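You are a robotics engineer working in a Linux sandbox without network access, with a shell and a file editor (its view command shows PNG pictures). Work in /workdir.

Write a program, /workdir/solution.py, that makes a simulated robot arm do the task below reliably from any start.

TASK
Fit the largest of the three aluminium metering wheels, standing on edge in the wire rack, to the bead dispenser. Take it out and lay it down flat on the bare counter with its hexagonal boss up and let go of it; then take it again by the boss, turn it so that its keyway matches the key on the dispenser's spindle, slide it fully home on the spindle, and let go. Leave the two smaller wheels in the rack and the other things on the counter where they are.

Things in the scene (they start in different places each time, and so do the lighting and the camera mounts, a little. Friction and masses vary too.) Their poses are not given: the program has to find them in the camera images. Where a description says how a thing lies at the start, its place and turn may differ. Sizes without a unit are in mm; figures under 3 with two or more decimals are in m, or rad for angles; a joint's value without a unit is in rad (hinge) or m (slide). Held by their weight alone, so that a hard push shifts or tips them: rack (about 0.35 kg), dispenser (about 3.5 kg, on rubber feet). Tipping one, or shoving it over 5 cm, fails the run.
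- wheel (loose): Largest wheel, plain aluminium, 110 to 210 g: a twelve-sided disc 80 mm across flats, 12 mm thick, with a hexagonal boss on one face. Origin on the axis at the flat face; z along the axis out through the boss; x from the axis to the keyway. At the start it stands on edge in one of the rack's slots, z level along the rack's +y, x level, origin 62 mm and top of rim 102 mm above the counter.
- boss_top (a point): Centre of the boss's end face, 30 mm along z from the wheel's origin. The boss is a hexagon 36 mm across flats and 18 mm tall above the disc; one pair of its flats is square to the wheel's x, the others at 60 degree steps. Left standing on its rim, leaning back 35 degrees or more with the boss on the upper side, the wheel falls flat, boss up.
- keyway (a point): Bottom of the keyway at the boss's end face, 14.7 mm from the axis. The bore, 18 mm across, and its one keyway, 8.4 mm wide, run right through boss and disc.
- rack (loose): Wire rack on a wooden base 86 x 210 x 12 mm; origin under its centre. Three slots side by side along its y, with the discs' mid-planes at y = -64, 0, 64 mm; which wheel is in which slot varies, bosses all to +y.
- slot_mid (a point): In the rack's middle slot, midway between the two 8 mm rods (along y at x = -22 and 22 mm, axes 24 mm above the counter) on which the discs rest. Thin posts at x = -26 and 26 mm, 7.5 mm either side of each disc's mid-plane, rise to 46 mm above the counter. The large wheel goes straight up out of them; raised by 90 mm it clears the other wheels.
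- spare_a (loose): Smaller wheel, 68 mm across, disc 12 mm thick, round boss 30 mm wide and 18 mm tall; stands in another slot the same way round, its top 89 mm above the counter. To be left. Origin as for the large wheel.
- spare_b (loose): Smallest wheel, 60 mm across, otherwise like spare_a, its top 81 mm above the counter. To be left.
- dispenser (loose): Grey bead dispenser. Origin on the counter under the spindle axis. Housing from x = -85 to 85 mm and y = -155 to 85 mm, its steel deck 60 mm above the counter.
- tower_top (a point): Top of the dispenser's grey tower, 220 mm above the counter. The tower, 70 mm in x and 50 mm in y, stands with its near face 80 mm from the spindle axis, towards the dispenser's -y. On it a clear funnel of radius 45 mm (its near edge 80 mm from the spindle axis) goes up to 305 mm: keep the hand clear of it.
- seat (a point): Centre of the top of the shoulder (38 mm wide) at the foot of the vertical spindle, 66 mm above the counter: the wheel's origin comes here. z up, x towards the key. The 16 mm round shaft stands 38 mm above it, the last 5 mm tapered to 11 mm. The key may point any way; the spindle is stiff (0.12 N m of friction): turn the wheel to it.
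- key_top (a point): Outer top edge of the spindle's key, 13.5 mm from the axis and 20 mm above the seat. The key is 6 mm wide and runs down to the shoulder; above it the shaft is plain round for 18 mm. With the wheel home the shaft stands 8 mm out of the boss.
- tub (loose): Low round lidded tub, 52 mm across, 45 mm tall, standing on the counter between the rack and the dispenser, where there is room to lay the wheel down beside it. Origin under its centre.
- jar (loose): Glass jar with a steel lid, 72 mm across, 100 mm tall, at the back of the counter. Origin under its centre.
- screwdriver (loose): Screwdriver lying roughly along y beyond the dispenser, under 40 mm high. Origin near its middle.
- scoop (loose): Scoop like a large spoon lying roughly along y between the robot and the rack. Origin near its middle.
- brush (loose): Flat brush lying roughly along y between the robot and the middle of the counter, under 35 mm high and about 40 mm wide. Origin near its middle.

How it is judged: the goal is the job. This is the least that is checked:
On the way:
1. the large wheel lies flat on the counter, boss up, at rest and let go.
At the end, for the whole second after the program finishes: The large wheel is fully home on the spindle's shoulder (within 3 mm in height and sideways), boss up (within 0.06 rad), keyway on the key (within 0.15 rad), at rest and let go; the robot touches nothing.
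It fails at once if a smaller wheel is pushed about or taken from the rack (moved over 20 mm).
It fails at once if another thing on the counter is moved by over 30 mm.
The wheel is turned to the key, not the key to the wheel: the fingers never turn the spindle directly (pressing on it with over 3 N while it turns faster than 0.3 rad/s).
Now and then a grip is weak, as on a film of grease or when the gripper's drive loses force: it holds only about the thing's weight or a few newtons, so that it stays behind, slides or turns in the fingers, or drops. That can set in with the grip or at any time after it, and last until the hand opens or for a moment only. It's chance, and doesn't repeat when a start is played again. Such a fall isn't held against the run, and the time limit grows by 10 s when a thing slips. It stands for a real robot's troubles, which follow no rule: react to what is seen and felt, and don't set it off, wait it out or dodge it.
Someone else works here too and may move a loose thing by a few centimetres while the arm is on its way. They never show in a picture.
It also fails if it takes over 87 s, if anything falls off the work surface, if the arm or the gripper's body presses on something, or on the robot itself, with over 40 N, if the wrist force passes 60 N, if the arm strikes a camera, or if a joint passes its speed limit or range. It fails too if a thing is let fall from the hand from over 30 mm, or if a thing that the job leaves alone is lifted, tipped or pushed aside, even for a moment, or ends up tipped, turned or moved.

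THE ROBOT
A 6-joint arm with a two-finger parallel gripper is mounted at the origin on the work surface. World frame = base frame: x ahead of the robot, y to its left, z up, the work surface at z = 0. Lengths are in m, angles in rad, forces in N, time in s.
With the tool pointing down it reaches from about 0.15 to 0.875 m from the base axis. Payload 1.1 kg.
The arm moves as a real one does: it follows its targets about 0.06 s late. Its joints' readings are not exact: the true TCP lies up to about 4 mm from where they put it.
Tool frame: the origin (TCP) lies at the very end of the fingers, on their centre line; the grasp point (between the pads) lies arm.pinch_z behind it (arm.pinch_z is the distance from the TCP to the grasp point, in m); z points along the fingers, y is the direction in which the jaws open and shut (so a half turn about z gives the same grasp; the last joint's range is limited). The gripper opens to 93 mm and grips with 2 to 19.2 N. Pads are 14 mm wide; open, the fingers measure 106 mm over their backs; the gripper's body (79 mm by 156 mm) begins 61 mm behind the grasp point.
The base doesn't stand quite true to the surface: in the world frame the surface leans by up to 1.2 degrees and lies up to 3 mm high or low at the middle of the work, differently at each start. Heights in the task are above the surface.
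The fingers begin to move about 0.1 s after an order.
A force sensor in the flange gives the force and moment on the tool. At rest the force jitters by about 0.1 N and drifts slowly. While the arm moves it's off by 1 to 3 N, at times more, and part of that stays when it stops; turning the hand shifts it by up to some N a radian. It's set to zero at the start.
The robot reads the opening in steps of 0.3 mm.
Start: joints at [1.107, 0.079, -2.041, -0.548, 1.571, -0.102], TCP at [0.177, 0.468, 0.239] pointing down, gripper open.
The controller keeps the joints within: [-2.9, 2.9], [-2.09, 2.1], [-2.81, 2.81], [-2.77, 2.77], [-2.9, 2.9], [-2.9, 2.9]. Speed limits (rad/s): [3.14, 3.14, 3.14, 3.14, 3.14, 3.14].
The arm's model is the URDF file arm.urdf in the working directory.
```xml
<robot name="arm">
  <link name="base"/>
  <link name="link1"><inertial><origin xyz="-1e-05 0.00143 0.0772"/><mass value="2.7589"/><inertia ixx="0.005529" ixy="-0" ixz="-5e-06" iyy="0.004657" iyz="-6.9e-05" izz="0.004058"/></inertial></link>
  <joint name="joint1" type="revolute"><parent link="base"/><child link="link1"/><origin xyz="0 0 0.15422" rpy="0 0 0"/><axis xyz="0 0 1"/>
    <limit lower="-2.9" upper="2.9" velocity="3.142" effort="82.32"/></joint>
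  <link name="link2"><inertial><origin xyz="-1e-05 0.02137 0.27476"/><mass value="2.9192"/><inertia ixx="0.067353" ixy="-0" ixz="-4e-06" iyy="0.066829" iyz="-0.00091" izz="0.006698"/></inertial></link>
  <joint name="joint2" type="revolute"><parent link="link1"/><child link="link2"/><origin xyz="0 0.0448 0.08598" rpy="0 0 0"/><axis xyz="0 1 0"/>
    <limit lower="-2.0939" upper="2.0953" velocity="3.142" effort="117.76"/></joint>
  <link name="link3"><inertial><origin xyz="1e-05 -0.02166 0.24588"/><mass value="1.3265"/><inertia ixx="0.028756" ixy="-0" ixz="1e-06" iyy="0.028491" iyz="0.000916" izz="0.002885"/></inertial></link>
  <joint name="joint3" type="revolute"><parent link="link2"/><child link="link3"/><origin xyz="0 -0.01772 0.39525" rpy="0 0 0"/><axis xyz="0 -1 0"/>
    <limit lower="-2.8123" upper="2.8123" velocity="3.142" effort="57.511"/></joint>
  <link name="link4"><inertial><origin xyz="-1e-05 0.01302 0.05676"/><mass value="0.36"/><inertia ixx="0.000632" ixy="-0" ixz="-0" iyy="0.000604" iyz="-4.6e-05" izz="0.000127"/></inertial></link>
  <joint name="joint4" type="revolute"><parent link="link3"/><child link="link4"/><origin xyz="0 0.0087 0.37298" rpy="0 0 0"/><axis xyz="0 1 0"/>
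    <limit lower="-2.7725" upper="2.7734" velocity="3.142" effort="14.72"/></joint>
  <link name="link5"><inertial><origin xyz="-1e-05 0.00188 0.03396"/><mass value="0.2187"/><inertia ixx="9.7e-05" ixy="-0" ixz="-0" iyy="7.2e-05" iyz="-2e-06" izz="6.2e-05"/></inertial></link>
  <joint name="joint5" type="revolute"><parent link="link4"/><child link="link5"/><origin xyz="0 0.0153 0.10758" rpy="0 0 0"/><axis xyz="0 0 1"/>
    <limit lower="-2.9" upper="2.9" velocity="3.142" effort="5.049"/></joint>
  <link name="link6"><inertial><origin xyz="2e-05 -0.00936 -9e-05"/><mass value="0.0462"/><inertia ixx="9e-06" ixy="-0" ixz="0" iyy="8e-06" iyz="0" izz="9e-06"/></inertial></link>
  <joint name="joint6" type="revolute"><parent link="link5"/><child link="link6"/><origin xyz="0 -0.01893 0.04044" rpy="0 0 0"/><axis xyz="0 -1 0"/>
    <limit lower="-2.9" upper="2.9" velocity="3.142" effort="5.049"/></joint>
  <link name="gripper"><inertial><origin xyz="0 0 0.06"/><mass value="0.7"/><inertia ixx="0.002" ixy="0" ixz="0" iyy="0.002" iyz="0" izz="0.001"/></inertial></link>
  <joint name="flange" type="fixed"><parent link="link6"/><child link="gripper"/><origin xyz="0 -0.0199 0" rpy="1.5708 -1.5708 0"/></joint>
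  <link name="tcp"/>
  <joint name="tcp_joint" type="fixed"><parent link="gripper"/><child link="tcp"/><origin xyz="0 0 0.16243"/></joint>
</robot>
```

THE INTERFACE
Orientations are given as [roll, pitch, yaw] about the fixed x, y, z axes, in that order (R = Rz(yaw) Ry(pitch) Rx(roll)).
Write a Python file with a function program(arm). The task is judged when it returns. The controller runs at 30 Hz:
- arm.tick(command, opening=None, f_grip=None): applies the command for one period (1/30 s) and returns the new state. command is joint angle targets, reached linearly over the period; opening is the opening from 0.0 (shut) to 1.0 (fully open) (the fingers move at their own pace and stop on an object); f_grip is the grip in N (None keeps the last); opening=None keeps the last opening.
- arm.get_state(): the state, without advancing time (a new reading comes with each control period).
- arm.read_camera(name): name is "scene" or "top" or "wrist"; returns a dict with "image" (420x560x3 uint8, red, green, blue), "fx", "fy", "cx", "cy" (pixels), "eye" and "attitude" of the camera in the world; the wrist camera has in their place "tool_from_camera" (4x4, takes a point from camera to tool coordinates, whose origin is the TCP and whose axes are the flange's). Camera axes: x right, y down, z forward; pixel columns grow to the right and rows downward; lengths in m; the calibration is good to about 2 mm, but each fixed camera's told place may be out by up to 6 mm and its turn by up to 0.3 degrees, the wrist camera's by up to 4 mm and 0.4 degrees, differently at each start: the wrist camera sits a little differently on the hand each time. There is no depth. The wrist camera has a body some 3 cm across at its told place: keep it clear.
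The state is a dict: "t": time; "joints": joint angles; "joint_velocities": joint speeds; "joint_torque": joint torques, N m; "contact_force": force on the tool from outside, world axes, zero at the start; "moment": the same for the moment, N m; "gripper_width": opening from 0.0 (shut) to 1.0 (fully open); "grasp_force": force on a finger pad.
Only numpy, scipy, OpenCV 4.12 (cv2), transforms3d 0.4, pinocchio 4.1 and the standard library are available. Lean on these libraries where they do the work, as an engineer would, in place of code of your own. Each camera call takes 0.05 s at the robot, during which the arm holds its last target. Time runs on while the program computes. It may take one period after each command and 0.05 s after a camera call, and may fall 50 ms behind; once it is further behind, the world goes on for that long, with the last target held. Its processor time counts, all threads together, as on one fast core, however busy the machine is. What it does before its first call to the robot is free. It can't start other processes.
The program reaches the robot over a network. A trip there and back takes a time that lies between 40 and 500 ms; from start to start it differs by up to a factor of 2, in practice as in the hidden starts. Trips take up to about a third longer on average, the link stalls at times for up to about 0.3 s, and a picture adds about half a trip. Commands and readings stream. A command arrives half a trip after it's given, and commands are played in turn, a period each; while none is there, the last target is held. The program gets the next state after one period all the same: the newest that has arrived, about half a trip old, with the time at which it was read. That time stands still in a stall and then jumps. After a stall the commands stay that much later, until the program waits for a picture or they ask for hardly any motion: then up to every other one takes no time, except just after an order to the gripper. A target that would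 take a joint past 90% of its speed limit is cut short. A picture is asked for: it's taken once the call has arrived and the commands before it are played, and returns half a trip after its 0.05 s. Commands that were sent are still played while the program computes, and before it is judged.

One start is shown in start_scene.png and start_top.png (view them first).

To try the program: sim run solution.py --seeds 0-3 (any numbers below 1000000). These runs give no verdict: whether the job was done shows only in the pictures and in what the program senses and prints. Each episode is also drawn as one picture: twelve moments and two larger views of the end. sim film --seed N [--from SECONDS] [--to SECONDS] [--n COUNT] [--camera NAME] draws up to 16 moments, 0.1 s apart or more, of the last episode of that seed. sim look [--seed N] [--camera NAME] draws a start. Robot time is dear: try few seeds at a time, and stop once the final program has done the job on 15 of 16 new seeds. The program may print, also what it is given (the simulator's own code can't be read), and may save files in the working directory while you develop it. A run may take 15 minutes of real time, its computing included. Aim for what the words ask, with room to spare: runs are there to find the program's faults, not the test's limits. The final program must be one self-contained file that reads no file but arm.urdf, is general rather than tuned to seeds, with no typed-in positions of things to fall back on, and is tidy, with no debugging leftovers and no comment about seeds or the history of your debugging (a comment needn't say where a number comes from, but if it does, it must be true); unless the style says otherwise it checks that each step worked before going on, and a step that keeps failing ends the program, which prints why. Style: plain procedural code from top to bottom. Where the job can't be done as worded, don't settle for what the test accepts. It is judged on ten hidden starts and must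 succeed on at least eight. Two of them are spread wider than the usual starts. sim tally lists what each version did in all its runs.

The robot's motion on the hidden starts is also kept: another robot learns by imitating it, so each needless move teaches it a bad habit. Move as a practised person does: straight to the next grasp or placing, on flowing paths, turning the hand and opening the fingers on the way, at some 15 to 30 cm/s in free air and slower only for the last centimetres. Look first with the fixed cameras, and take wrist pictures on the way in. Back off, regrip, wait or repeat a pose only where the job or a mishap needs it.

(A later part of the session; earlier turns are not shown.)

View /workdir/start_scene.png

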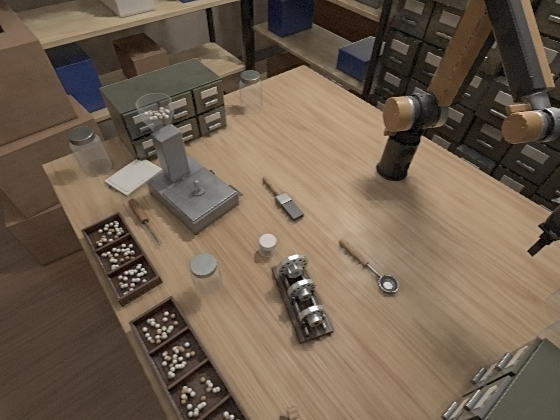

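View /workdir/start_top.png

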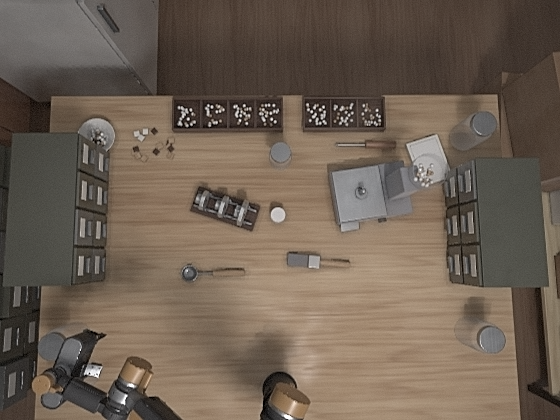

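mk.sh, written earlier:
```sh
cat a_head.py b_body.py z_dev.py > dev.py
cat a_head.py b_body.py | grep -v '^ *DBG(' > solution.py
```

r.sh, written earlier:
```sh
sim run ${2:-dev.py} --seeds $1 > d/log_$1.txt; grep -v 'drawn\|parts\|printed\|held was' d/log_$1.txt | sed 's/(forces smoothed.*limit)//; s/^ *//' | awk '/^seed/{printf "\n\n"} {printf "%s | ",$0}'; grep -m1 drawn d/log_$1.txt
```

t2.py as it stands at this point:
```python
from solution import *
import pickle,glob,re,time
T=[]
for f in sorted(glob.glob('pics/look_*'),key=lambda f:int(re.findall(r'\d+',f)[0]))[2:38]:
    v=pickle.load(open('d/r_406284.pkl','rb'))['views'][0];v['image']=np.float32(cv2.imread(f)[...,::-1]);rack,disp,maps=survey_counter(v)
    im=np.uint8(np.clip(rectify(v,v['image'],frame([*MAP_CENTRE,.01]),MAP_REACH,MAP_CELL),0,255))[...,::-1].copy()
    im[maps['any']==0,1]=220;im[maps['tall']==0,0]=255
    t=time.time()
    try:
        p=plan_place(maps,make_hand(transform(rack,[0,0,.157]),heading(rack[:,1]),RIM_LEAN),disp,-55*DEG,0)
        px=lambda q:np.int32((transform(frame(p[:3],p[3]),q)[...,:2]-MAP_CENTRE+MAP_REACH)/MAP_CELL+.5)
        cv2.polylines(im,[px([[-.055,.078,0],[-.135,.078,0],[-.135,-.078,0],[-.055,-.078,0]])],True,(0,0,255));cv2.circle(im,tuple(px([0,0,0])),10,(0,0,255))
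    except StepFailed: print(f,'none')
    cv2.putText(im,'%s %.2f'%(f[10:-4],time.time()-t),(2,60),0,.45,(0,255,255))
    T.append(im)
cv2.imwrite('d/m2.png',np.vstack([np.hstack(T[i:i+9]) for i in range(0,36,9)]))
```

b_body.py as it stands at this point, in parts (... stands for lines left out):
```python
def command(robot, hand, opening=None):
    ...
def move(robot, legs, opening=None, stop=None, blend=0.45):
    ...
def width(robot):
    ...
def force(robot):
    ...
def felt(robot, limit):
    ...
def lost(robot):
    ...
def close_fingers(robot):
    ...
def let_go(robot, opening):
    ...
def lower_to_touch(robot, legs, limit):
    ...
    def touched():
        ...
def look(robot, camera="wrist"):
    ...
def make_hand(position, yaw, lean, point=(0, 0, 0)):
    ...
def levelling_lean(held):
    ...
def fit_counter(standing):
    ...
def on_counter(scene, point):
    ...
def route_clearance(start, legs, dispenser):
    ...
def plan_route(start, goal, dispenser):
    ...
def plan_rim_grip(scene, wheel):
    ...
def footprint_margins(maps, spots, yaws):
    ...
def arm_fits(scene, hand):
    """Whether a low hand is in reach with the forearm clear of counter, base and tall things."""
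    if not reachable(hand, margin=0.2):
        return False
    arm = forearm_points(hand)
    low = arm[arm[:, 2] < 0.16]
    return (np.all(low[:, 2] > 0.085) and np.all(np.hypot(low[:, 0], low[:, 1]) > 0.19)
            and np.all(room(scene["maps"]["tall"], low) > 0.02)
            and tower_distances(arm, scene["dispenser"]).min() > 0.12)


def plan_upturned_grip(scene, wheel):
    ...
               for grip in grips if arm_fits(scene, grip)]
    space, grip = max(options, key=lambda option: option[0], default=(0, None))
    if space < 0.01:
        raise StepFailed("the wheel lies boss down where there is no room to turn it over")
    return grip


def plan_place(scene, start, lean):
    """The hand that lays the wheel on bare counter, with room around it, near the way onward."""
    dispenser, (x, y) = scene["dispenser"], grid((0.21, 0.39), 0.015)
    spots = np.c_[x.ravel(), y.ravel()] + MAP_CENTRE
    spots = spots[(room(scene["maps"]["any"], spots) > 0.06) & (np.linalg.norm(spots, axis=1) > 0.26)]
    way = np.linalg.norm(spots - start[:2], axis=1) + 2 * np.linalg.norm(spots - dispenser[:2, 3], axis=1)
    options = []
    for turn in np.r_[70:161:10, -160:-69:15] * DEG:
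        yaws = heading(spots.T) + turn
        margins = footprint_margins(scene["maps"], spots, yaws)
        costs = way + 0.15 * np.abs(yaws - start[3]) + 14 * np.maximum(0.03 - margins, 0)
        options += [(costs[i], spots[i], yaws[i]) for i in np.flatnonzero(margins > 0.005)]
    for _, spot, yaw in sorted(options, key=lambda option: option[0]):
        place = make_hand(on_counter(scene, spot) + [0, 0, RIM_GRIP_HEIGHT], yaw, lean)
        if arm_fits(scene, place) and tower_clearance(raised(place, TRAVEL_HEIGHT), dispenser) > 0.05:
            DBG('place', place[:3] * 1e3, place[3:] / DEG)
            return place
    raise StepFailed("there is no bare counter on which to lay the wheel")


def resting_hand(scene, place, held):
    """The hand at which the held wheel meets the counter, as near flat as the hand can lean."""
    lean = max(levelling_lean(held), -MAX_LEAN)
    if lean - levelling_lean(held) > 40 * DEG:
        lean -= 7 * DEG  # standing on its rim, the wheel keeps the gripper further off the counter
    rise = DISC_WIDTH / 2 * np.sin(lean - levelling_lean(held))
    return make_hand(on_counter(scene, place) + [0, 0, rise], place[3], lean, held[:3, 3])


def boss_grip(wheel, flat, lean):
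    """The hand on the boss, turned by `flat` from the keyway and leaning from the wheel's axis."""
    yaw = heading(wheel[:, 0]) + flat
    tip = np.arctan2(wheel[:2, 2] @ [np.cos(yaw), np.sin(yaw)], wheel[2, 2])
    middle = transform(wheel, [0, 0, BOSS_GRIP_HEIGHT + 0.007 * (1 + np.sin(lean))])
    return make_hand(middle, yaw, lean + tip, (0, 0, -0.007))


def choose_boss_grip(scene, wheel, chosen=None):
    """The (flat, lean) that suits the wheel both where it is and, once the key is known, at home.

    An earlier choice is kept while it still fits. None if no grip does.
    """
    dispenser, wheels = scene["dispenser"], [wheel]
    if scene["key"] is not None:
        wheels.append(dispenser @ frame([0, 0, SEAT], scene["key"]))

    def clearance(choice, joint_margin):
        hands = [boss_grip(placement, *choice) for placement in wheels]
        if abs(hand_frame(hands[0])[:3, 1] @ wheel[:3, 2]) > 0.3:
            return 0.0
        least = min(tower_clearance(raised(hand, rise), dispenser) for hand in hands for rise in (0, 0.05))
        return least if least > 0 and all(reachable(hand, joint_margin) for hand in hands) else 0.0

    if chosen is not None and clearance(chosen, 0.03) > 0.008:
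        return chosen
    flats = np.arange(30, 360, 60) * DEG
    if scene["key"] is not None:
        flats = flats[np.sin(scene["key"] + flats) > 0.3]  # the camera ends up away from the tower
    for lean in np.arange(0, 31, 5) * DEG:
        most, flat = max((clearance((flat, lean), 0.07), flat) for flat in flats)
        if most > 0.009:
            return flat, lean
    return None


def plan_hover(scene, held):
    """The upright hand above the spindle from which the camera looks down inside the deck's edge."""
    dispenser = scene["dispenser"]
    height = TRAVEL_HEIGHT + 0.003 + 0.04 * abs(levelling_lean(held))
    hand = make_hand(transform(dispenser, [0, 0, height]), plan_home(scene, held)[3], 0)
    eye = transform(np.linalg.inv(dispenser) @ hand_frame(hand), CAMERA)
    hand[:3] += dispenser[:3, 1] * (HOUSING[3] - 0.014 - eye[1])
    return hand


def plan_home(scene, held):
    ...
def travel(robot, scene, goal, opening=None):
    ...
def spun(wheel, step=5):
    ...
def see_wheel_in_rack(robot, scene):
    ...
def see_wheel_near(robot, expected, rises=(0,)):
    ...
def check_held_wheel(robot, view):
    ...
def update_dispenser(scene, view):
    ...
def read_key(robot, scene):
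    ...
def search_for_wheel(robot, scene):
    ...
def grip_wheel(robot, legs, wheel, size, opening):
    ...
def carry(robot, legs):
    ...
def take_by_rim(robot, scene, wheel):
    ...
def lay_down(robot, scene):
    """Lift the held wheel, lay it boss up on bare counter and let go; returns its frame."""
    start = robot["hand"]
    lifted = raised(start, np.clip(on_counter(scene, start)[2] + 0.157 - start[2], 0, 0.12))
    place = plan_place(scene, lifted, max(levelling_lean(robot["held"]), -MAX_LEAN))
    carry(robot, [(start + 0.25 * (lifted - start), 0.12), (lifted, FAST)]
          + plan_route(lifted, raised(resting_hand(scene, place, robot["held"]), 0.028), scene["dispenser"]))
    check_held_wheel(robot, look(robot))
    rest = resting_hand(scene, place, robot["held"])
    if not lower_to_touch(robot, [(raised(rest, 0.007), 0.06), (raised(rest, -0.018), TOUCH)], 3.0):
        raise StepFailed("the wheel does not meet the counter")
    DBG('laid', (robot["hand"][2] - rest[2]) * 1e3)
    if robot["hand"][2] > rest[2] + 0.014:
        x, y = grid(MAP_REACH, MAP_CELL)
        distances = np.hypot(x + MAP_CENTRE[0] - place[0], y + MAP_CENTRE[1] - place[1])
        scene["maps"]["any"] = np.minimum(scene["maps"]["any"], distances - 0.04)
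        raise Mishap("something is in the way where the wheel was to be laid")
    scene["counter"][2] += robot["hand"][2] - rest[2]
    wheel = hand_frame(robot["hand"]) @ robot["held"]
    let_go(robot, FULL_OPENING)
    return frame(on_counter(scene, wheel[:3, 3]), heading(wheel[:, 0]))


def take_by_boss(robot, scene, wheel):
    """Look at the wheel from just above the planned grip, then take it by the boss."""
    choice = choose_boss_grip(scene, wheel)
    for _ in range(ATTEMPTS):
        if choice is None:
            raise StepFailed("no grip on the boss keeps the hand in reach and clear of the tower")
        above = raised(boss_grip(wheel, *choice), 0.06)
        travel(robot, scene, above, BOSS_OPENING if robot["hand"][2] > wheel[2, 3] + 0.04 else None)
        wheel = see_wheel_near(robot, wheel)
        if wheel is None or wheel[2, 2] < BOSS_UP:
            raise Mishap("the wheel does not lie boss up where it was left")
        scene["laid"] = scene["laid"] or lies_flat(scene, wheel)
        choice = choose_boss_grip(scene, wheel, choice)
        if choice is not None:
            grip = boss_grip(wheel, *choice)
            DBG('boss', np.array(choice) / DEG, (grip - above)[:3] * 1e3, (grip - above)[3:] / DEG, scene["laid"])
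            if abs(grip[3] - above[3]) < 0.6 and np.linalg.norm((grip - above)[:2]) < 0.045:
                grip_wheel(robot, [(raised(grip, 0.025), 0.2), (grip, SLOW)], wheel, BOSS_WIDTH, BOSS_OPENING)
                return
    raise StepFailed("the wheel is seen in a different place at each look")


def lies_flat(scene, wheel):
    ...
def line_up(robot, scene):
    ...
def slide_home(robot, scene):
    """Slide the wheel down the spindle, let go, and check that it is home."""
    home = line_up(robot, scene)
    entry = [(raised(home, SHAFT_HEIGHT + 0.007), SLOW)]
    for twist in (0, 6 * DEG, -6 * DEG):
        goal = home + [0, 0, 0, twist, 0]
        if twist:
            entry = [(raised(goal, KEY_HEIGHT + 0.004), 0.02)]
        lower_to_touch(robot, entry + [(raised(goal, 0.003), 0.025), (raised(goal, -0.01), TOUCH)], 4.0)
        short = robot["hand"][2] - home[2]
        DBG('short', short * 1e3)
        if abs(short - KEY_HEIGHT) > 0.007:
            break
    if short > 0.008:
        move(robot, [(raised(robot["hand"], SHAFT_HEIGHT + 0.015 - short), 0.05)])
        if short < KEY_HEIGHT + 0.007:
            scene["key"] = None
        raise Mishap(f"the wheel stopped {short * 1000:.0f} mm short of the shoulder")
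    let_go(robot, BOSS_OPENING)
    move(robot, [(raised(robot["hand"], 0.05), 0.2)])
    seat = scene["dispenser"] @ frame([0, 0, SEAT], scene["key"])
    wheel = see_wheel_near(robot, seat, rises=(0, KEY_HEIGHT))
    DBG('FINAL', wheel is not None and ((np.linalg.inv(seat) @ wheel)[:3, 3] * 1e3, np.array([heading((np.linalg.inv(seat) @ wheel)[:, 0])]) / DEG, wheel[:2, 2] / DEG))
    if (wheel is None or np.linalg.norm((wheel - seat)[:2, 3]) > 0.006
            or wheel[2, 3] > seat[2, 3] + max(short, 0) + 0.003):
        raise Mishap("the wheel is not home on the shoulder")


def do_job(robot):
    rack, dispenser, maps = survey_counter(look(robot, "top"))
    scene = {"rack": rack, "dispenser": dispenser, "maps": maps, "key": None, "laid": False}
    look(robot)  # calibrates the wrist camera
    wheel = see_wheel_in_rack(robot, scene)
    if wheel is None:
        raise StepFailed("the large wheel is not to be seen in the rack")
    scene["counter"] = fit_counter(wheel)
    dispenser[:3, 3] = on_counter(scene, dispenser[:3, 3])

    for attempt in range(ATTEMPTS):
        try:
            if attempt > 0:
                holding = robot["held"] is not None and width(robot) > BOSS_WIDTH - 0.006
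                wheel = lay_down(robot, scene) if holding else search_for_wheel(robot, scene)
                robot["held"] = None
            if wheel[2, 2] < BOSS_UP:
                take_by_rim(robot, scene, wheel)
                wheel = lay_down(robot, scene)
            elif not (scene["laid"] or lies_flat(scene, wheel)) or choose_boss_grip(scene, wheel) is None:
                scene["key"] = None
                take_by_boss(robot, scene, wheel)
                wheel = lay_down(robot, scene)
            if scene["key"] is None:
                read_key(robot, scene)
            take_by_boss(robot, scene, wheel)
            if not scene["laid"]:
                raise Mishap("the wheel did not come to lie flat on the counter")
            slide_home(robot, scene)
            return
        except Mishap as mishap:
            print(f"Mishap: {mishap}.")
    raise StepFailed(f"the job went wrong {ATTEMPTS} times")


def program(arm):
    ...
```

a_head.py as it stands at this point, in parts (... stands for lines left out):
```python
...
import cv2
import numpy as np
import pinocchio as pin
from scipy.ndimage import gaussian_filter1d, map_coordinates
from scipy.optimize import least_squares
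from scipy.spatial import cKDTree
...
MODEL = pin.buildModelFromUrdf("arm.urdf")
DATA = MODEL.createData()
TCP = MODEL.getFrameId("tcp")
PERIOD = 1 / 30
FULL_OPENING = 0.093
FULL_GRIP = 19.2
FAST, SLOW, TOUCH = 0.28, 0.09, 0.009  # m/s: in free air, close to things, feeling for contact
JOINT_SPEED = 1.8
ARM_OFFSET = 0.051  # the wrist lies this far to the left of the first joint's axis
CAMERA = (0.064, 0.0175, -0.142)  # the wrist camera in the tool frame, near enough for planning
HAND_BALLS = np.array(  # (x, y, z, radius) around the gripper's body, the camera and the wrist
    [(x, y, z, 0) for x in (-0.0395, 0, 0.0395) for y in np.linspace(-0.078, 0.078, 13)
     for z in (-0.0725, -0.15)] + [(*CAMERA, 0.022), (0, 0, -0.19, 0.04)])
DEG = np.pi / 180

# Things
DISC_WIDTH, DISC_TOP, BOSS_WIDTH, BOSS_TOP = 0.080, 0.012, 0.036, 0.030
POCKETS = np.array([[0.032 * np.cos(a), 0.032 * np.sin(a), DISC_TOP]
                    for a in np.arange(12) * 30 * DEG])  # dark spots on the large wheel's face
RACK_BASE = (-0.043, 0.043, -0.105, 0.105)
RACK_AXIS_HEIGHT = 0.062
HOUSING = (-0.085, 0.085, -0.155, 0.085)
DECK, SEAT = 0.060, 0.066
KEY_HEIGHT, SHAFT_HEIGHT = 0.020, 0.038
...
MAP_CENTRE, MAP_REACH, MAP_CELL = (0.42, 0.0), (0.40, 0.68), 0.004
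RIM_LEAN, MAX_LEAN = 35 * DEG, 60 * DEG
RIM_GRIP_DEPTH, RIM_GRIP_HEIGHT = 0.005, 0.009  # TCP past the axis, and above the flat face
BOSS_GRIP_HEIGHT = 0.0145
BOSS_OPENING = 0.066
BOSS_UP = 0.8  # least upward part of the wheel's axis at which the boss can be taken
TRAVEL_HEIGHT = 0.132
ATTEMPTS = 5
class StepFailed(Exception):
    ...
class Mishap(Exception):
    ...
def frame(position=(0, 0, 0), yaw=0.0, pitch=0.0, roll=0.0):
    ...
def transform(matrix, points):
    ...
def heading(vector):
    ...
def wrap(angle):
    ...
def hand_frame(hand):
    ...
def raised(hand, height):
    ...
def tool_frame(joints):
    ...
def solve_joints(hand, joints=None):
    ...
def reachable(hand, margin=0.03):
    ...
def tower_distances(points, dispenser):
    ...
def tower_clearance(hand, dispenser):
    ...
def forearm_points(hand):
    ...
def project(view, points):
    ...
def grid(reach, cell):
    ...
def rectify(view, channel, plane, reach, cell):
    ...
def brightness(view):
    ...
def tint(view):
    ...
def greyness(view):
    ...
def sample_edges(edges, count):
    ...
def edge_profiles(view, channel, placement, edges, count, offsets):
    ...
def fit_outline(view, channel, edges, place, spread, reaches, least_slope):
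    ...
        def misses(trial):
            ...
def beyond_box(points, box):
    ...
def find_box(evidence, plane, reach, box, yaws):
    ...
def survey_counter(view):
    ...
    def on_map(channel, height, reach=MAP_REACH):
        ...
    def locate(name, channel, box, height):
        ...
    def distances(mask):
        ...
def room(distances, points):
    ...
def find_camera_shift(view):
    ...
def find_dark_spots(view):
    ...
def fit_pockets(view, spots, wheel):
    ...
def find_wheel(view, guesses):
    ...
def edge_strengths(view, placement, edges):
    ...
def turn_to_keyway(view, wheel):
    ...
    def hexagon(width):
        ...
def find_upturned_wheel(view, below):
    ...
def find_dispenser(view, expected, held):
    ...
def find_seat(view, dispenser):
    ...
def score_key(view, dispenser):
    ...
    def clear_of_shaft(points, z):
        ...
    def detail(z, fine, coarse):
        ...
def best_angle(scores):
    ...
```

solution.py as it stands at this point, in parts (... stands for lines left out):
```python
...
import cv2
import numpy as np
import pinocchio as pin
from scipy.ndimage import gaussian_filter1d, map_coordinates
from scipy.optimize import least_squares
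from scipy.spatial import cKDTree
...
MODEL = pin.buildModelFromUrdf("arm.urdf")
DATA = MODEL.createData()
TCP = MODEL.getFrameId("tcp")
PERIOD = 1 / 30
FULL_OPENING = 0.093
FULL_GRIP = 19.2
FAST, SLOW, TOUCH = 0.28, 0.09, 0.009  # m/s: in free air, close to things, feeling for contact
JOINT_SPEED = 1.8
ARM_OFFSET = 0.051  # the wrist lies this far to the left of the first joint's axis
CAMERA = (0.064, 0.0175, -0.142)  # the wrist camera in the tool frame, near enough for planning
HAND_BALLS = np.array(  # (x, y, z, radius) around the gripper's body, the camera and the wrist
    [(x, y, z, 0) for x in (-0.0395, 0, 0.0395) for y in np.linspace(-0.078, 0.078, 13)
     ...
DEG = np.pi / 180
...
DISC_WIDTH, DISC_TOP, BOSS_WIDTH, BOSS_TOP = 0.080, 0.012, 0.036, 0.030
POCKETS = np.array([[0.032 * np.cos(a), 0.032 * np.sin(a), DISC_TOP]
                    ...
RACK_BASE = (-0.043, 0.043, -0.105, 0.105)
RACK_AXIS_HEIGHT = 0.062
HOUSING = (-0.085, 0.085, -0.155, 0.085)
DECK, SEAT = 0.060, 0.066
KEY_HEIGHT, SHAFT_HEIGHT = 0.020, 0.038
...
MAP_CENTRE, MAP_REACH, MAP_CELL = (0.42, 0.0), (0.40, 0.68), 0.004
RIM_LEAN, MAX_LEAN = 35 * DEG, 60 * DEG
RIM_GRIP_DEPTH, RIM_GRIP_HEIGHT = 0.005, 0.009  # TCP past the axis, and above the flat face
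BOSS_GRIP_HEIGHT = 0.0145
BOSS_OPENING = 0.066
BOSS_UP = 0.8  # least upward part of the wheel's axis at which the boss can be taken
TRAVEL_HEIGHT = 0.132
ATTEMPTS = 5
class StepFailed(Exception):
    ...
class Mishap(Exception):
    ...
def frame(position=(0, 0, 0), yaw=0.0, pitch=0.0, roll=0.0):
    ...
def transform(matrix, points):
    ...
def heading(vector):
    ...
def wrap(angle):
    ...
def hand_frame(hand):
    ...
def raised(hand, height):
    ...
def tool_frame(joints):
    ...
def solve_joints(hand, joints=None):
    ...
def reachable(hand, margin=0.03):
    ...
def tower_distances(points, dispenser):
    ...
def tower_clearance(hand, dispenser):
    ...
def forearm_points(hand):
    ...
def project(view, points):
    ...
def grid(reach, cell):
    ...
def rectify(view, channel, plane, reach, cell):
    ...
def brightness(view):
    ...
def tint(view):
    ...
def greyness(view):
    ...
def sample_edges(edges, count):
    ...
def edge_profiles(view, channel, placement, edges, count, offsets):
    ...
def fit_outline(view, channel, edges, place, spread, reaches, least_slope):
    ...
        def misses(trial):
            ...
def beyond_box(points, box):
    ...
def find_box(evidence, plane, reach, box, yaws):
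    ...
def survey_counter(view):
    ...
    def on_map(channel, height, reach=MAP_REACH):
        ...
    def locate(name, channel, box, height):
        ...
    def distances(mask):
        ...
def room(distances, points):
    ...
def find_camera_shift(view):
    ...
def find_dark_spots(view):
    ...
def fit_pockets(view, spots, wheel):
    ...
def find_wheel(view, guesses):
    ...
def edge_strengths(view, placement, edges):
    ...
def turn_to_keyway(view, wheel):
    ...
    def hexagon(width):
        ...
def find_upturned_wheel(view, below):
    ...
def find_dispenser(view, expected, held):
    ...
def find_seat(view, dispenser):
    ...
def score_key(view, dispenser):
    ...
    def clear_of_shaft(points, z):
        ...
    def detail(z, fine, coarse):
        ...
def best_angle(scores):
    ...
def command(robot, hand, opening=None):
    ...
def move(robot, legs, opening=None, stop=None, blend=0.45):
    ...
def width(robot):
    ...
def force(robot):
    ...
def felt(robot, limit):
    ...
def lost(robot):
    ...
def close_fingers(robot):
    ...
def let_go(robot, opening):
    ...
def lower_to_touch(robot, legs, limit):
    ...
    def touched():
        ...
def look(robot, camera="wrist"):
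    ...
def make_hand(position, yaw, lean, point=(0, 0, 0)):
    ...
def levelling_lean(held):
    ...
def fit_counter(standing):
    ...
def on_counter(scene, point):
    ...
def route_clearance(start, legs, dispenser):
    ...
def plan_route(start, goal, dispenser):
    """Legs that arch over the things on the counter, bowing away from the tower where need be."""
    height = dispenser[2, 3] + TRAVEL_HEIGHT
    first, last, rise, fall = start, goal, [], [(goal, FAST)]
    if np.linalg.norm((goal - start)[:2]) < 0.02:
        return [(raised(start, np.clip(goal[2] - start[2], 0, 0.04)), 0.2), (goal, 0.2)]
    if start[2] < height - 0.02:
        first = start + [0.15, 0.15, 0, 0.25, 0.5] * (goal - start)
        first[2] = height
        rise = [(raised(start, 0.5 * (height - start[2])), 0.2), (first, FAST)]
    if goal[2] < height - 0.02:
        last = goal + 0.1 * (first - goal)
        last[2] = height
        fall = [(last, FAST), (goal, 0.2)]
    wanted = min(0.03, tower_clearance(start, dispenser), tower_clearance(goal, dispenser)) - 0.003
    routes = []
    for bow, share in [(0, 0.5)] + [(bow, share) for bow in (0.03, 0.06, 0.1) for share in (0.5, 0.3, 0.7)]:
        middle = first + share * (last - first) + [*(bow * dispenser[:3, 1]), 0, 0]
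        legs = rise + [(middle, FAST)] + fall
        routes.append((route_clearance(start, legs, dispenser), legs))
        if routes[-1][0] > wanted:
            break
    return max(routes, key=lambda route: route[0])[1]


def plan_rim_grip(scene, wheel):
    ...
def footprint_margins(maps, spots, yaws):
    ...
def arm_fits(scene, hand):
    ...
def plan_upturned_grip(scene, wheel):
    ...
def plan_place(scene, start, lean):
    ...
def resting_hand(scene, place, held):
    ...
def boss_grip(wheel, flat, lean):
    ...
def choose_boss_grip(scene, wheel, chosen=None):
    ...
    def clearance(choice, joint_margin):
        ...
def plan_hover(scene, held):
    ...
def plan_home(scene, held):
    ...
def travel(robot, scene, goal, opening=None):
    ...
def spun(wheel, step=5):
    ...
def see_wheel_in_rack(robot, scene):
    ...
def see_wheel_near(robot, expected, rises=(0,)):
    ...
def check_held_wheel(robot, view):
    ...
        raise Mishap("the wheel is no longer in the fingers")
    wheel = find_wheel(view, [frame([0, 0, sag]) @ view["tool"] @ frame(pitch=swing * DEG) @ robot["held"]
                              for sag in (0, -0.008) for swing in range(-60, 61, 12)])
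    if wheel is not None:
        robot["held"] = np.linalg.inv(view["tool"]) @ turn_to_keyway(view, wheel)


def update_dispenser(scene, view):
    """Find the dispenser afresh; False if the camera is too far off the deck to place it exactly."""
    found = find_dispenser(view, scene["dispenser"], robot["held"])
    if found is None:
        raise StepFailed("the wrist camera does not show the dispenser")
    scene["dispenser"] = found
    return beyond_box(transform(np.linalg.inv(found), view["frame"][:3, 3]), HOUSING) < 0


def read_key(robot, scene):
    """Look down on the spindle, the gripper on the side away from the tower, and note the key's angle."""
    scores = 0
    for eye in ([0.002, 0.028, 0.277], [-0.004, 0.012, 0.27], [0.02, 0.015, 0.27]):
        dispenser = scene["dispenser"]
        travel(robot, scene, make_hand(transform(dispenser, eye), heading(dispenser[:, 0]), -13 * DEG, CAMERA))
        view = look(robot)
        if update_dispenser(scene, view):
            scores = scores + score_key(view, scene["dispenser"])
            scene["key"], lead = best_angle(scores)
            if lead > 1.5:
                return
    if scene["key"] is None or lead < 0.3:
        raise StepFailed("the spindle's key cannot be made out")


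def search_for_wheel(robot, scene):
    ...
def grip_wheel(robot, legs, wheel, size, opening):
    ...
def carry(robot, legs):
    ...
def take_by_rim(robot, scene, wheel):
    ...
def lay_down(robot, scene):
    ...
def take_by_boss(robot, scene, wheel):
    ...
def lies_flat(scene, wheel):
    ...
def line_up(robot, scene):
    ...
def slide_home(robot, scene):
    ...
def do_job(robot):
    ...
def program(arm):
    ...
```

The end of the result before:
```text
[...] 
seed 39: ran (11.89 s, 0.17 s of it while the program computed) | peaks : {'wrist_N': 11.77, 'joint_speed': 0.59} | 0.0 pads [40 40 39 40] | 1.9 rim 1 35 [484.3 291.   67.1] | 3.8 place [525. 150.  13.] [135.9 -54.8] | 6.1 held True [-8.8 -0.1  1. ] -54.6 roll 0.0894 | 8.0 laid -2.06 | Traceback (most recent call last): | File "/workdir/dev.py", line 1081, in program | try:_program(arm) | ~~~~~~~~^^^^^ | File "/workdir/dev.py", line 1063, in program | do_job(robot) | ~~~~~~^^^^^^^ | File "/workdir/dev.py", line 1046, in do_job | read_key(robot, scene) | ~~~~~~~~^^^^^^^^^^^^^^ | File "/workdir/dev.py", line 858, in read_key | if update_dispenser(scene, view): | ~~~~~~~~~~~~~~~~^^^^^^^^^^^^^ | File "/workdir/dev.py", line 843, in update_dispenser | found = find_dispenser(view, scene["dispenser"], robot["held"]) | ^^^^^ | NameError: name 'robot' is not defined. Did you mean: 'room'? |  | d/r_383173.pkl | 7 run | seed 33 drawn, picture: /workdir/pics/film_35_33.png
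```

```bash
cd /workdir; sed -i 's/update_dispenser(scene, view)/update_dispenser(robot, scene, view)/; s/wanted = min(0.03,/wanted = min(0.06,/' b_body.py
cat > lint.py <<'E'
import dis,builtins,types,solution as S
def walk(c):
    for i in dis.get_instructions(c):
        if i.opname=='LOAD_GLOBAL' and not hasattr(S,i.argval) and not hasattr(builtins,i.argval): print('UNDEFINED',c.co_name,i.argval)
    for k in c.co_consts:
        if isinstance(k,types.CodeType): walk(k)
walk(compile(open('solution.py').read(),'s','exec'))
E
echo 'python3 lint.py' >> mk.sh; sh mk.sh
cat > mock.py <<'E'
import solution as S,pickle,glob,re,sys,cv2,numpy as np,io,contextlib
from solution import frame,transform,heading,DEG
rng=np.random.default_rng(int(sys.argv[2]));mode=sys.argv[1];survey=S.survey_counter
class Arm:
    def get_state(s):
        f=np.zeros(3)
        if s.held is not None:
            W=s.W;floor=.066 if np.linalg.norm((W-s.disp)[:2,3])<.01 else 0
            f[2]=max(0,floor-(W[2,3]-.04*np.hypot(*W[:2,2])))*8000
        return dict(t=s.t,joints=s.q,contact_force=f,gripper_width=s.w/.093,grasp_force=19*(s.held is not None))
    def tick(s,q,o,f):
        s.v=max(s.v,abs(q-s.q).max()*30);s.q=q;s.t+=1/30;T=S.tool_frame(q);s.j=max(s.j,abs(q[3:]).max());s.j3=min(s.j3,q[2])
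        J=np.array([S.DATA.oMi[n].translation for n in(3,4,6)]);A=np.linspace(J[:-1],J[1:],9).reshape(-1,3)
        s.ca=min(s.ca,S.tower_distances(A,s.disp).min());s.rb=min(s.rb,np.hypot(*A[A[:,2]<.3,:2].T).min(initial=1))
        c=(S.tower_distances(transform(T,S.HAND_BALLS[:,:3]),s.disp)-S.HAND_BALLS[:,3]).min();s.c[s.seen]=min(s.c[s.seen],c)
        if s.held is not None:s.W=T@s.held
        if o==0:
            s.held=np.linalg.inv(T)@s.W;s.w=.036 if s.W[2,2]>.8 else .08;s.n+=1;s.tg=s.t
        elif o:
            s.w=o*.093
            if s.held is not None: s.tilt=np.degrees(np.arccos(min(1,s.W[2,2]))) if s.W[2,3]<.05 else s.tilt;s.W=frame([*s.W[:2,3],.066*(s.W[2,3]>.05)],heading(s.W[:,0]))
            s.held=None
        if mode!='ok' and s.held is not None and s.n==(2 if mode=='flat2' else 1) and s.t>s.tg+1.3:
            s.held=None;s.w=0;s.W=frame([*s.W[:2,3],{'down':.03,'edge':.04}.get(mode,0)],rng.uniform(0,7),roll={'down':np.pi,'edge':-np.pi/2}.get(mode,0))
        return s.get_state()
for f in sorted(glob.glob('pics/look_*'),key=lambda f:int(re.findall(r'\d+',f)[0]))[2:int(sys.argv[3])]:
    v=pickle.load(open('d/r_406284.pkl','rb'))['views'][0];v['image']=np.float32(cv2.imread(f)[...,::-1]);rack,disp,maps=survey(v)
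    a=Arm();a.__dict__.update(t=0,q=np.array([1.107,0.079,-2.041,-0.548,1.571,-0.102]),w=.093,held=None,v=0,j=0,j3=0,ca=1,rb=1,c=[1,1],seen=0,n=0,tilt=0,disp=disp.copy(),W=rack@frame([0,rng.choice([-.07,-.006,.058,.058]),.062],roll=-np.pi/2))
    S.survey_counter=lambda v:(rack,disp,maps);key=rng.integers(360)
    def look(r,c='wrist'): a.t+=.35;r['state']=a.get_state();T=S.tool_frame(a.q);return dict(tool=T,frame=T@frame(S.CAMERA))
    def fd(*x): a.seen=1;return a.disp.copy()
    S.look=look;S.find_wheel=lambda v,g:a.W.copy() if a.W[2,2]>-.5 and abs(g[0][2,3]-a.W[2,3])<.05 else None;S.turn_to_keyway=lambda v,w:w;S.find_upturned_wheel=lambda v,b:a.W.copy() if a.W[2,2]<-.5 else None;S.find_dispenser=fd;S.score_key=lambda v,d:5.*(np.arange(360)==key)
    o=io.StringIO()
    with contextlib.redirect_stdout(o):S.program(a)
    print(f[10:-4],'t%.1f v%.1f j%.2f j3 %.2f arm%.0f base%.0f hand %.0f %.0f tilt %.0f'%(a.t,a.v,a.j,a.j3,a.ca*1e3,a.rb*1e3,a.c[0]*1e3,a.c[1]*1e3,a.tilt),o.getvalue().splitlines()[-1][:60])
E
python3 mock.py ok 0 40; for m in down edge flat2; do echo $m; python3 mock.py $m 1 12; done
```

```text
3 t21.3 v1.8 j2.64 j3 -2.72 arm101 base160 hand 44 14 tilt 0 Done: the wheel is home on the spindle.
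4 t20.5 v1.8 j2.58 j3 -2.37 arm80 base276 hand 48 21 tilt 0 Done: the wheel is home on the spindle.
5 t19.2 v1.8 j2.53 j3 -2.31 arm80 base310 hand 47 30 tilt 0 Done: the wheel is home on the spindle.
6 t19.6 v1.8 j2.69 j3 -2.73 arm80 base157 hand 48 37 tilt 0 Done: the wheel is home on the spindle.
7 t22.6 v1.8 j2.80 j3 -2.74 arm101 base156 hand 46 10 tilt 0 Done: the wheel is home on the spindle.
8 t20.2 v1.8 j2.69 j3 -2.35 arm80 base282 hand 48 11 tilt 0 Done: the wheel is home on the spindle.
9 t22.0 v1.8 j2.68 j3 -2.26 arm80 base312 hand 48 22 tilt 0 Done: the wheel is home on the spindle.
10 t23.0 v1.8 j2.68 j3 -2.42 arm80 base272 hand 47 22 tilt 0 Done: the wheel is home on the spindle.
11 t21.2 v1.8 j2.41 j3 -2.45 arm80 base321 hand 48 29 tilt 0 Done: the wheel is home on the spindle.
12 t20.1 v1.8 j2.40 j3 -2.70 arm80 base165 hand 48 19 tilt 0 Done: the wheel is home on the spindle.
13 t19.1 v1.8 j2.53 j3 -2.39 arm80 base278 hand 48 36 tilt 0 Done: the wheel is home on the spindle.
14 t20.0 v1.8 j2.56 j3 -2.30 arm80 base304 hand 47 40 tilt 0 Done: the wheel is home on the spindle.
15 t21.1 v1.8 j2.67 j3 -2.27 arm122 base302 hand 48 10 tilt 0 Done: the wheel is home on the spindle.
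16 t20.1 v1.8 j2.59 j3 -2.71 arm123 base195 hand 48 14 tilt 10 Done: the wheel is home on the spindle.
17 t20.9 v1.8 j2.53 j3 -2.40 arm105 base267 hand 48 14 tilt 0 Done: the wheel is home on the spindle.
18 t20.2 v1.8 j2.39 j3 -2.54 arm80 base260 hand 47 39 tilt 0 Done: the wheel is home on the spindle.
19 t20.2 v1.9 j2.00 j3 -2.80 arm80 base136 hand 47 33 tilt 0 Done: the wheel is home on the spindle.
20 t21.5 v1.8 j2.53 j3 -2.49 arm80 base247 hand 47 30 tilt 0 Done: the wheel is home on the spindle.
21 t21.2 v1.8 j2.56 j3 -2.38 arm80 base285 hand 48 24 tilt 0 Done: the wheel is home on the spindle.
22 t20.0 v1.8 j2.47 j3 -2.04 arm80 base396 hand 48 15 tilt 0 Done: the wheel is home on the spindle.
23 t20.1 v1.8 j2.44 j3 -2.68 arm80 base172 hand 48 33 tilt 0 Done: the wheel is home on the spindle.
24 t19.4 v1.8 j2.67 j3 -2.66 arm80 base178 hand 48 28 tilt 0 Done: the wheel is home on the spindle.
25 t21.4 v1.8 j2.65 j3 -2.64 arm80 base190 hand 48 40 tilt 0 Done: the wheel is home on the spindle.
26 t20.6 v1.8 j2.69 j3 -2.36 arm80 base289 hand 47 35 tilt 0 Done: the wheel is home on the spindle.
27 t12.0 v1.8 j2.61 j3 -2.75 arm139 base143 hand 48 1000 tilt 0 Stopped: no grip on the boss keeps the hand in reach and cle
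28 t19.6 v1.8 j2.62 j3 -2.07 arm80 base394 hand 47 26 tilt 0 Done: the wheel is home on the spindle.
29 t19.9 v1.8 j2.54 j3 -2.74 arm130 base153 hand 47 10 tilt 0 Done: the wheel is home on the spindle.
30 t19.6 v1.8 j2.63 j3 -2.37 arm80 base288 hand 47 36 tilt 0 Done: the wheel is home on the spindle.
31 t11.1 v1.8 j2.60 j3 -2.59 arm139 base225 hand 48 1000 tilt 0 Stopped: no grip on the boss keeps the hand in reach and cle
32 t10.9 v1.8 j2.53 j3 -2.38 arm139 base286 hand 47 1000 tilt 0 Stopped: no grip on the boss keeps the hand in reach and cle
33 t11.6 v1.8 j2.60 j3 -2.72 arm139 base156 hand 46 1000 tilt 0 Stopped: no grip on the boss keeps the hand in reach and cle
34 t20.6 v1.8 j2.44 j3 -2.57 arm80 base226 hand 48 24 tilt 10 Done: the wheel is home on the spindle.
35 t19.8 v1.8 j2.47 j3 -2.49 arm80 base247 hand 47 31 tilt 0 Done: the wheel is home on the spindle.
36 t22.5 v1.8 j2.68 j3 -2.56 arm80 base211 hand 48 25 tilt 0 Done: the wheel is home on the spindle.
37 t21.8 v1.8 j2.69 j3 -2.74 arm80 base153 hand 48 34 tilt 0 Done: the wheel is home on the spindle.
38 t19.9 v1.8 j2.44 j3 -2.68 arm80 base172 hand 48 34 tilt 0 Done: the wheel is home on the spindle.
39 t19.6 v1.8 j2.65 j3 -2.27 arm80 base324 hand 47 37 tilt 0 Done: the wheel is home on the spindle.
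40 t21.1 v1.8 j2.74 j3 -2.44 arm80 base266 hand 48 24 tilt 0 Done: the wheel is home on the spindle.
down
3 t7.2 v1.3 j1.81 j3 -2.46 arm325 base496 hand 253 1000 tilt 0 Stopped: the wheel lies boss down where there is no room to 
4 t24.8 v1.8 j2.75 j3 -2.37 arm80 base276 hand 48 34 tilt 53 Done: the wheel is home on the spindle.
5 t25.7 v1.9 j2.81 j3 -2.32 arm80 base307 hand 48 35 tilt 53 Done: the wheel is home on the spindle.
6 t6.9 v1.1 j1.81 j3 -2.36 arm402 base525 hand 348 1000 tilt 0 Stopped: the wheel lies boss down where there is no room to 
7 t10.5 v1.6 j1.79 j3 -2.23 arm393 base615 hand 326 1000 tilt 0 Stopped: the wheel lies boss down where there is no room to 
8 t10.0 v1.2 j1.81 j3 -2.19 arm373 base546 hand 320 1000 tilt 0 Stopped: the wheel lies boss down where there is no room to 
9 t10.4 v1.3 j1.81 j3 -2.06 arm326 base589 hand 266 1000 tilt 0 Stopped: the wheel lies boss down where there is no room to 
10 t8.0 v1.7 j1.80 j3 -2.20 arm170 base591 hand 78 1000 tilt 0 Stopped: the wheel lies boss down where there is no room to 
11 t28.1 v1.9 j2.16 j3 -2.43 arm80 base282 hand 47 31 tilt 53 Done: the wheel is home on the spindle.
12 t30.3 v1.9 j2.70 j3 -2.73 arm80 base156 hand 47 31 tilt 53 Done: the wheel is home on the spindle.
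edge
3 t24.8 v1.8 j2.64 j3 -2.72 arm92 base160 hand 44 43 tilt 0 Done: the wheel is home on the spindle.
4 t24.4 v1.8 j2.69 j3 -2.34 arm80 base284 hand 48 34 tilt 0 Done: the wheel is home on the spindle.
5 t25.0 v1.9 j2.64 j3 -2.32 arm80 base307 hand 48 35 tilt 0 Done: the wheel is home on the spindle.
6 t25.5 v2.1 j2.35 j3 -2.80 arm91 base132 hand 47 47 tilt 0 Done: the wheel is home on the spindle.
7 t25.9 v1.8 j2.65 j3 -2.62 arm80 base193 hand 47 27 tilt 0 Done: the wheel is home on the spindle.
8 t25.9 v1.8 j2.05 j3 -2.79 arm80 base135 hand 48 14 tilt 0 Done: the wheel is home on the spindle.
9 t25.7 v1.8 j2.49 j3 -2.33 arm80 base302 hand 47 36 tilt 0 Done: the wheel is home on the spindle.
10 t17.0 v1.8 j2.10 j3 -2.76 arm98 base149 hand 44 1000 tilt 10 Stopped: no grip on the boss keeps the hand in reach and cle
11 t26.1 v1.8 j2.42 j3 -2.52 arm80 base227 hand 47 31 tilt 0 Done: the wheel is home on the spindle.
12 t7.7 v1.6 j1.57 j3 -2.13 arm361 base634 hand 274 1000 tilt 0 Stopped: the wheel's rim is out of the hand's reach.
flat2
3 t26.1 v1.8 j2.64 j3 -2.72 arm80 base160 hand 44 38 tilt 0 Done: the wheel is home on the spindle.
4 t25.0 v1.8 j2.58 j3 -2.37 arm80 base276 hand 48 34 tilt 0 Done: the wheel is home on the spindle.
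5 t24.6 v1.8 j2.53 j3 -2.31 arm80 base310 hand 47 35 tilt 0 Done: the wheel is home on the spindle.
6 t25.8 v1.8 j2.69 j3 -2.77 arm80 base146 hand 48 39 tilt 0 Done: the wheel is home on the spindle.
7 t26.5 v1.8 j2.54 j3 -2.62 arm80 base193 hand 46 27 tilt 0 Done: the wheel is home on the spindle.
8 t26.5 v1.8 j2.69 j3 -2.35 arm80 base282 hand 48 14 tilt 0 Done: the wheel is home on the spindle.
9 t27.2 v1.8 j2.68 j3 -2.26 arm80 base312 hand 48 39 tilt 0 Done: the wheel is home on the spindle.
10 t26.7 v1.8 j2.47 j3 -2.42 arm139 base272 hand 47 45 tilt 0 Stopped: no grip on the boss keeps the hand in reach and cle
11 t28.3 v1.8 j2.49 j3 -2.45 arm80 base321 hand 48 31 tilt 0 Done: the wheel is home on the spindle.
12 t24.9 v1.8 j2.82 j3 -2.70 arm80 base165 hand 48 31 tilt 0 Done: the wheel is home on the spindle.
```

```bash
cd /workdir; python3 - <<'E'
def sub(s,a,b):
    assert a in s,a
    return s.replace(a,b)
s=open('b_body.py').read()
a=s.index("    flats = np.arange(30, 360, 60)");b=s.index("        if most > 0.009")
s=s[:a]+'''    for lean in np.array([0, 5, 10, -10, 15, -15, -20, 20, -25, 25, 30]) * DEG:
        most, flat = max((clearance((flat, lean), 0.07), flat) for flat in np.arange(30, 360, 60) * DEG)
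'''+s[b:]
s=sub(s,"(HOUSING[3] - 0.014 - eye[1])","min(HOUSING[3] - 0.014 - eye[1], 0.07)")
s=sub(s,"axis=1) > 0.26)","axis=1) > 0.29)")
s=sub(s,"SHAFT_HEIGHT + 0.007), SLOW)]","SHAFT_HEIGHT + 0.007), 0.12)]")
open('b_body.py','w').write(s)
s=open('a_head.py').read()
s=sub(s,"(*CAMERA, 0.022)","(*CAMERA, 0.028)")
open('a_head.py','w').write(s)
E
sh mk.sh; for i in 0 2 3; do python3 mock.py ok $i 40 > d/mock$i.txt & done; wait; cat d/mock?.txt | grep -v Done; cat d/mock?.txt | awk '{print $6}' | sort | tail -2;  cat d/mock?.txt | awk '{print $11}' | sort -n | head -3
cat > probe.py <<'E'
import numpy as np
def program(arm):
    q=arm.get_state()['joints'].copy()
    for a in np.r_[np.linspace(q[5],2.88,40),np.linspace(2.88,-2.88,80),[-2.88]*8]:
        q[5]=a;arm.tick(q)
E
sim run probe.py --seeds 0
```

```text
31 t11.1 v1.8 j2.60 j3 -2.59 arm139 base225 hand 48 1000 tilt 0 Stopped: no grip on the boss keeps the hand in reach and cle
33 t11.6 v1.8 j2.60 j3 -2.72 arm139 base156 hand 46 1000 tilt 0 Stopped: no grip on the boss keeps the hand in reach and cle
-2.75
-2.80
10
11
11
seed 0: ran (5.64 s)
  peaks (forces smoothed over 0.04 s; joint_speed as a share of its limit): {'wrist_N': 0.07, 'joint_speed': 0.73}
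seed 0 drawn, picture: /workdir/pics/film_36_0.png
1 run
```

```bash
cd /workdir; python3 - <<'E'
def sub(s,a,b):
    assert a in s,a
    return s.replace(a,b)
s=open('b_body.py').read()
s=sub(s,"axis=1) > 0.29)","axis=1) > 0.33)")
s=sub(s,'''def choose_boss_grip(scene, wheel, chosen=None):
    """The (flat, lean) that suits the wheel both where it is and, once the key is known, at home.''','''def choose_boss_grip(dispenser, wheel, key, chosen=None):
    """The (flat, lean) that suits the wheel where it is and, if a key angle is given, at home too.''')
s=sub(s,'''    dispenser, wheels = scene["dispenser"], [wheel]
    if scene["key"] is not None:
        wheels.append(dispenser @ frame([0, 0, SEAT], scene["key"]))
''','''    wheels = [wheel] if key is None else [wheel, dispenser @ frame([0, 0, SEAT], key)]
''')
s=sub(s,"def take_by_boss(robot, scene, wheel):","def take_by_boss(robot, scene, wheel, key):")
s=sub(s,"choice = choose_boss_grip(scene, wheel)",'choice = choose_boss_grip(scene["dispenser"], wheel, key)')
s=sub(s,"choose_boss_grip(scene, wheel, choice)",'choose_boss_grip(scene["dispenser"], wheel, key, choice)')
a=s.index('            elif not (scene["laid"]');b=s.index('            if not scene["laid"]')
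s=s[:a]+'''            if scene["key"] is None:
                read_key(robot, scene)
            if (not (scene["laid"] or lies_flat(scene, wheel))
                    or choose_boss_grip(scene["dispenser"], wheel, scene["key"]) is None):
                take_by_boss(robot, scene, wheel, None)
                wheel = lay_down(robot, scene)
            take_by_boss(robot, scene, wheel, scene["key"])
'''+s[b:]
s=sub(s,"def plan_place(scene, start, lean):","def plan_place(scene, start, held):")
s=sub(s,'plan_place(scene, lifted, max(levelling_lean(robot["held"]), -MAX_LEAN))','plan_place(scene, lifted, robot["held"])')
a=s.index("        place = make_hand(on_counter(scene, spot)");b=s.index("    raise StepFailed(\"there is no bare")
s=s[:a]+'''        hand = resting_hand(scene, spot, yaw, held)
        if not arm_fits(scene, hand) or tower_clearance(raised(hand, TRAVEL_HEIGHT), dispenser) < 0.05:
            continue
        wheel = lying_frame(scene, hand_frame(hand) @ held)
        if scene["key"] is None or choose_boss_grip(dispenser, wheel, scene["key"]) is not None:
            DBG('place', hand[:3] * 1e3, hand[3:] / DEG)
            return spot, yaw
'''+s[b:]
s=sub(s,'"""The hand that lays the wheel on bare counter, with room around it, near the way onward."""','"""The spot of bare counter, roomy and near the way onward, and the hand\'s yaw for laying the wheel."""')
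a=s.index("def resting_hand");b=s.index("def boss_grip");blk=s[a:b];s=s[:a]+s[b:]
blk=blk.replace("scene, place, held","scene, spot, yaw, held").replace("scene, place)","scene, spot)").replace("place[3]","yaw")
blk+='''def lying_frame(scene, wheel):
    """The frame that a wheel takes when it is let go on the counter."""
    return frame(on_counter(scene, wheel[:3, 3]), heading(wheel[:, 0]))


'''
s=sub(s,"def plan_place",blk+"def plan_place")
s=sub(s,"    place = plan_place","    spot, yaw = plan_place")
s=sub(s,'''    carry(robot, [(start + 0.25 * (lifted - start), 0.12), (lifted, FAST)]
          + plan_route(lifted, raised(resting_hand(scene, place, robot["held"]), 0.028), scene["dispenser"]))''','''    above = raised(resting_hand(scene, spot, yaw, robot["held"]), 0.028)
    carry(robot, [(start + 0.25 * (lifted - start), 0.12), (lifted, FAST)]
          + plan_route(lifted, above, scene["dispenser"]))''')
s=sub(s,"resting_hand(scene, place, robot","resting_hand(scene, spot, yaw, robot")
s=sub(s,"- place[0], y + MAP_CENTRE[1] - place[1]","- spot[0], y + MAP_CENTRE[1] - spot[1]")
s=sub(s,'''    wheel = hand_frame(robot["hand"]) @ robot["held"]
    let_go(robot, FULL_OPENING)
    return frame(on_counter(scene, wheel[:3, 3]), heading(wheel[:, 0]))''','''    wheel = lying_frame(scene, hand_frame(robot["hand"]) @ robot["held"])
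    let_go(robot, FULL_OPENING)
    return wheel''')
s=sub(s,"low[:, 2] > 0.085","low[:, 2] > 0.08")
open('b_body.py','w').write(s)
E
sh mk.sh; for i in 0 2 3 4; do python3 mock.py ok $i 40 > d/mock$i.txt & done; wait; cat d/mock?.txt | grep -v Done; cat d/mock?.txt | sort -k2 | tail -4; for m in down edge flat2; do python3 mock.py $m 1 12 | grep -c Done; done; sh r.sh 16-16
```

```text
21 t22.8 v1.8 j2.56 j3 -2.38 arm80 base285 hand 48 15 tilt 0 Done: the wheel is home on the spindle.
37 t22.8 v1.8 j2.66 j3 -2.65 arm80 base182 hand 48 34 tilt 0 Done: the wheel is home on the spindle.
27 t22.9 v1.8 j2.62 j3 -2.71 arm80 base162 hand 44 25 tilt 0 Done: the wheel is home on the spindle.
10 t23.0 v1.8 j2.68 j3 -2.42 arm80 base272 hand 47 22 tilt 0 Done: the wheel is home on the spindle.
4
9
10


seed 16: ran (18.28 s, 0.28 s of it while the program computed) | peaks : {'wrist_N': 4.55, 'joint_speed': 0.58}; upsets: ['dispenser was moved 20 mm at 9.5 s'] | 0.0 pads [40 40 40 40] | 1.8 rim 0.194 35 [459.  349.5  61.3] | 3.6 place [627.4 244.3   9.8] [120.9 -55.7] | 5.8 held True [-9.9 -0.  -0.3] -56 roll 0.292 | 7.7 laid -1.4 | 10.4 housing [18 40  0 40] [ 0.1  0.  -0. ] | 10.4 disp [ 21.1 -11.1  -0. ] | 10.4 key 292 lead 3.69 | 13.0 boss [330. -10.] [  0.6   0.5 -60.1] [-0.1  0.2] True | 16.7 held True [-3.7  0.2 12.8] -10.1 roll -0.975 | 16.7 housing [7 1 3 0] [-1.6  0.3  4.4] | Stopped: the wrist camera does not show the dispenser. | d/r_399613.pkl | 1 run | seed 16 drawn, picture: /workdir/pics/film_37_16.png
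```

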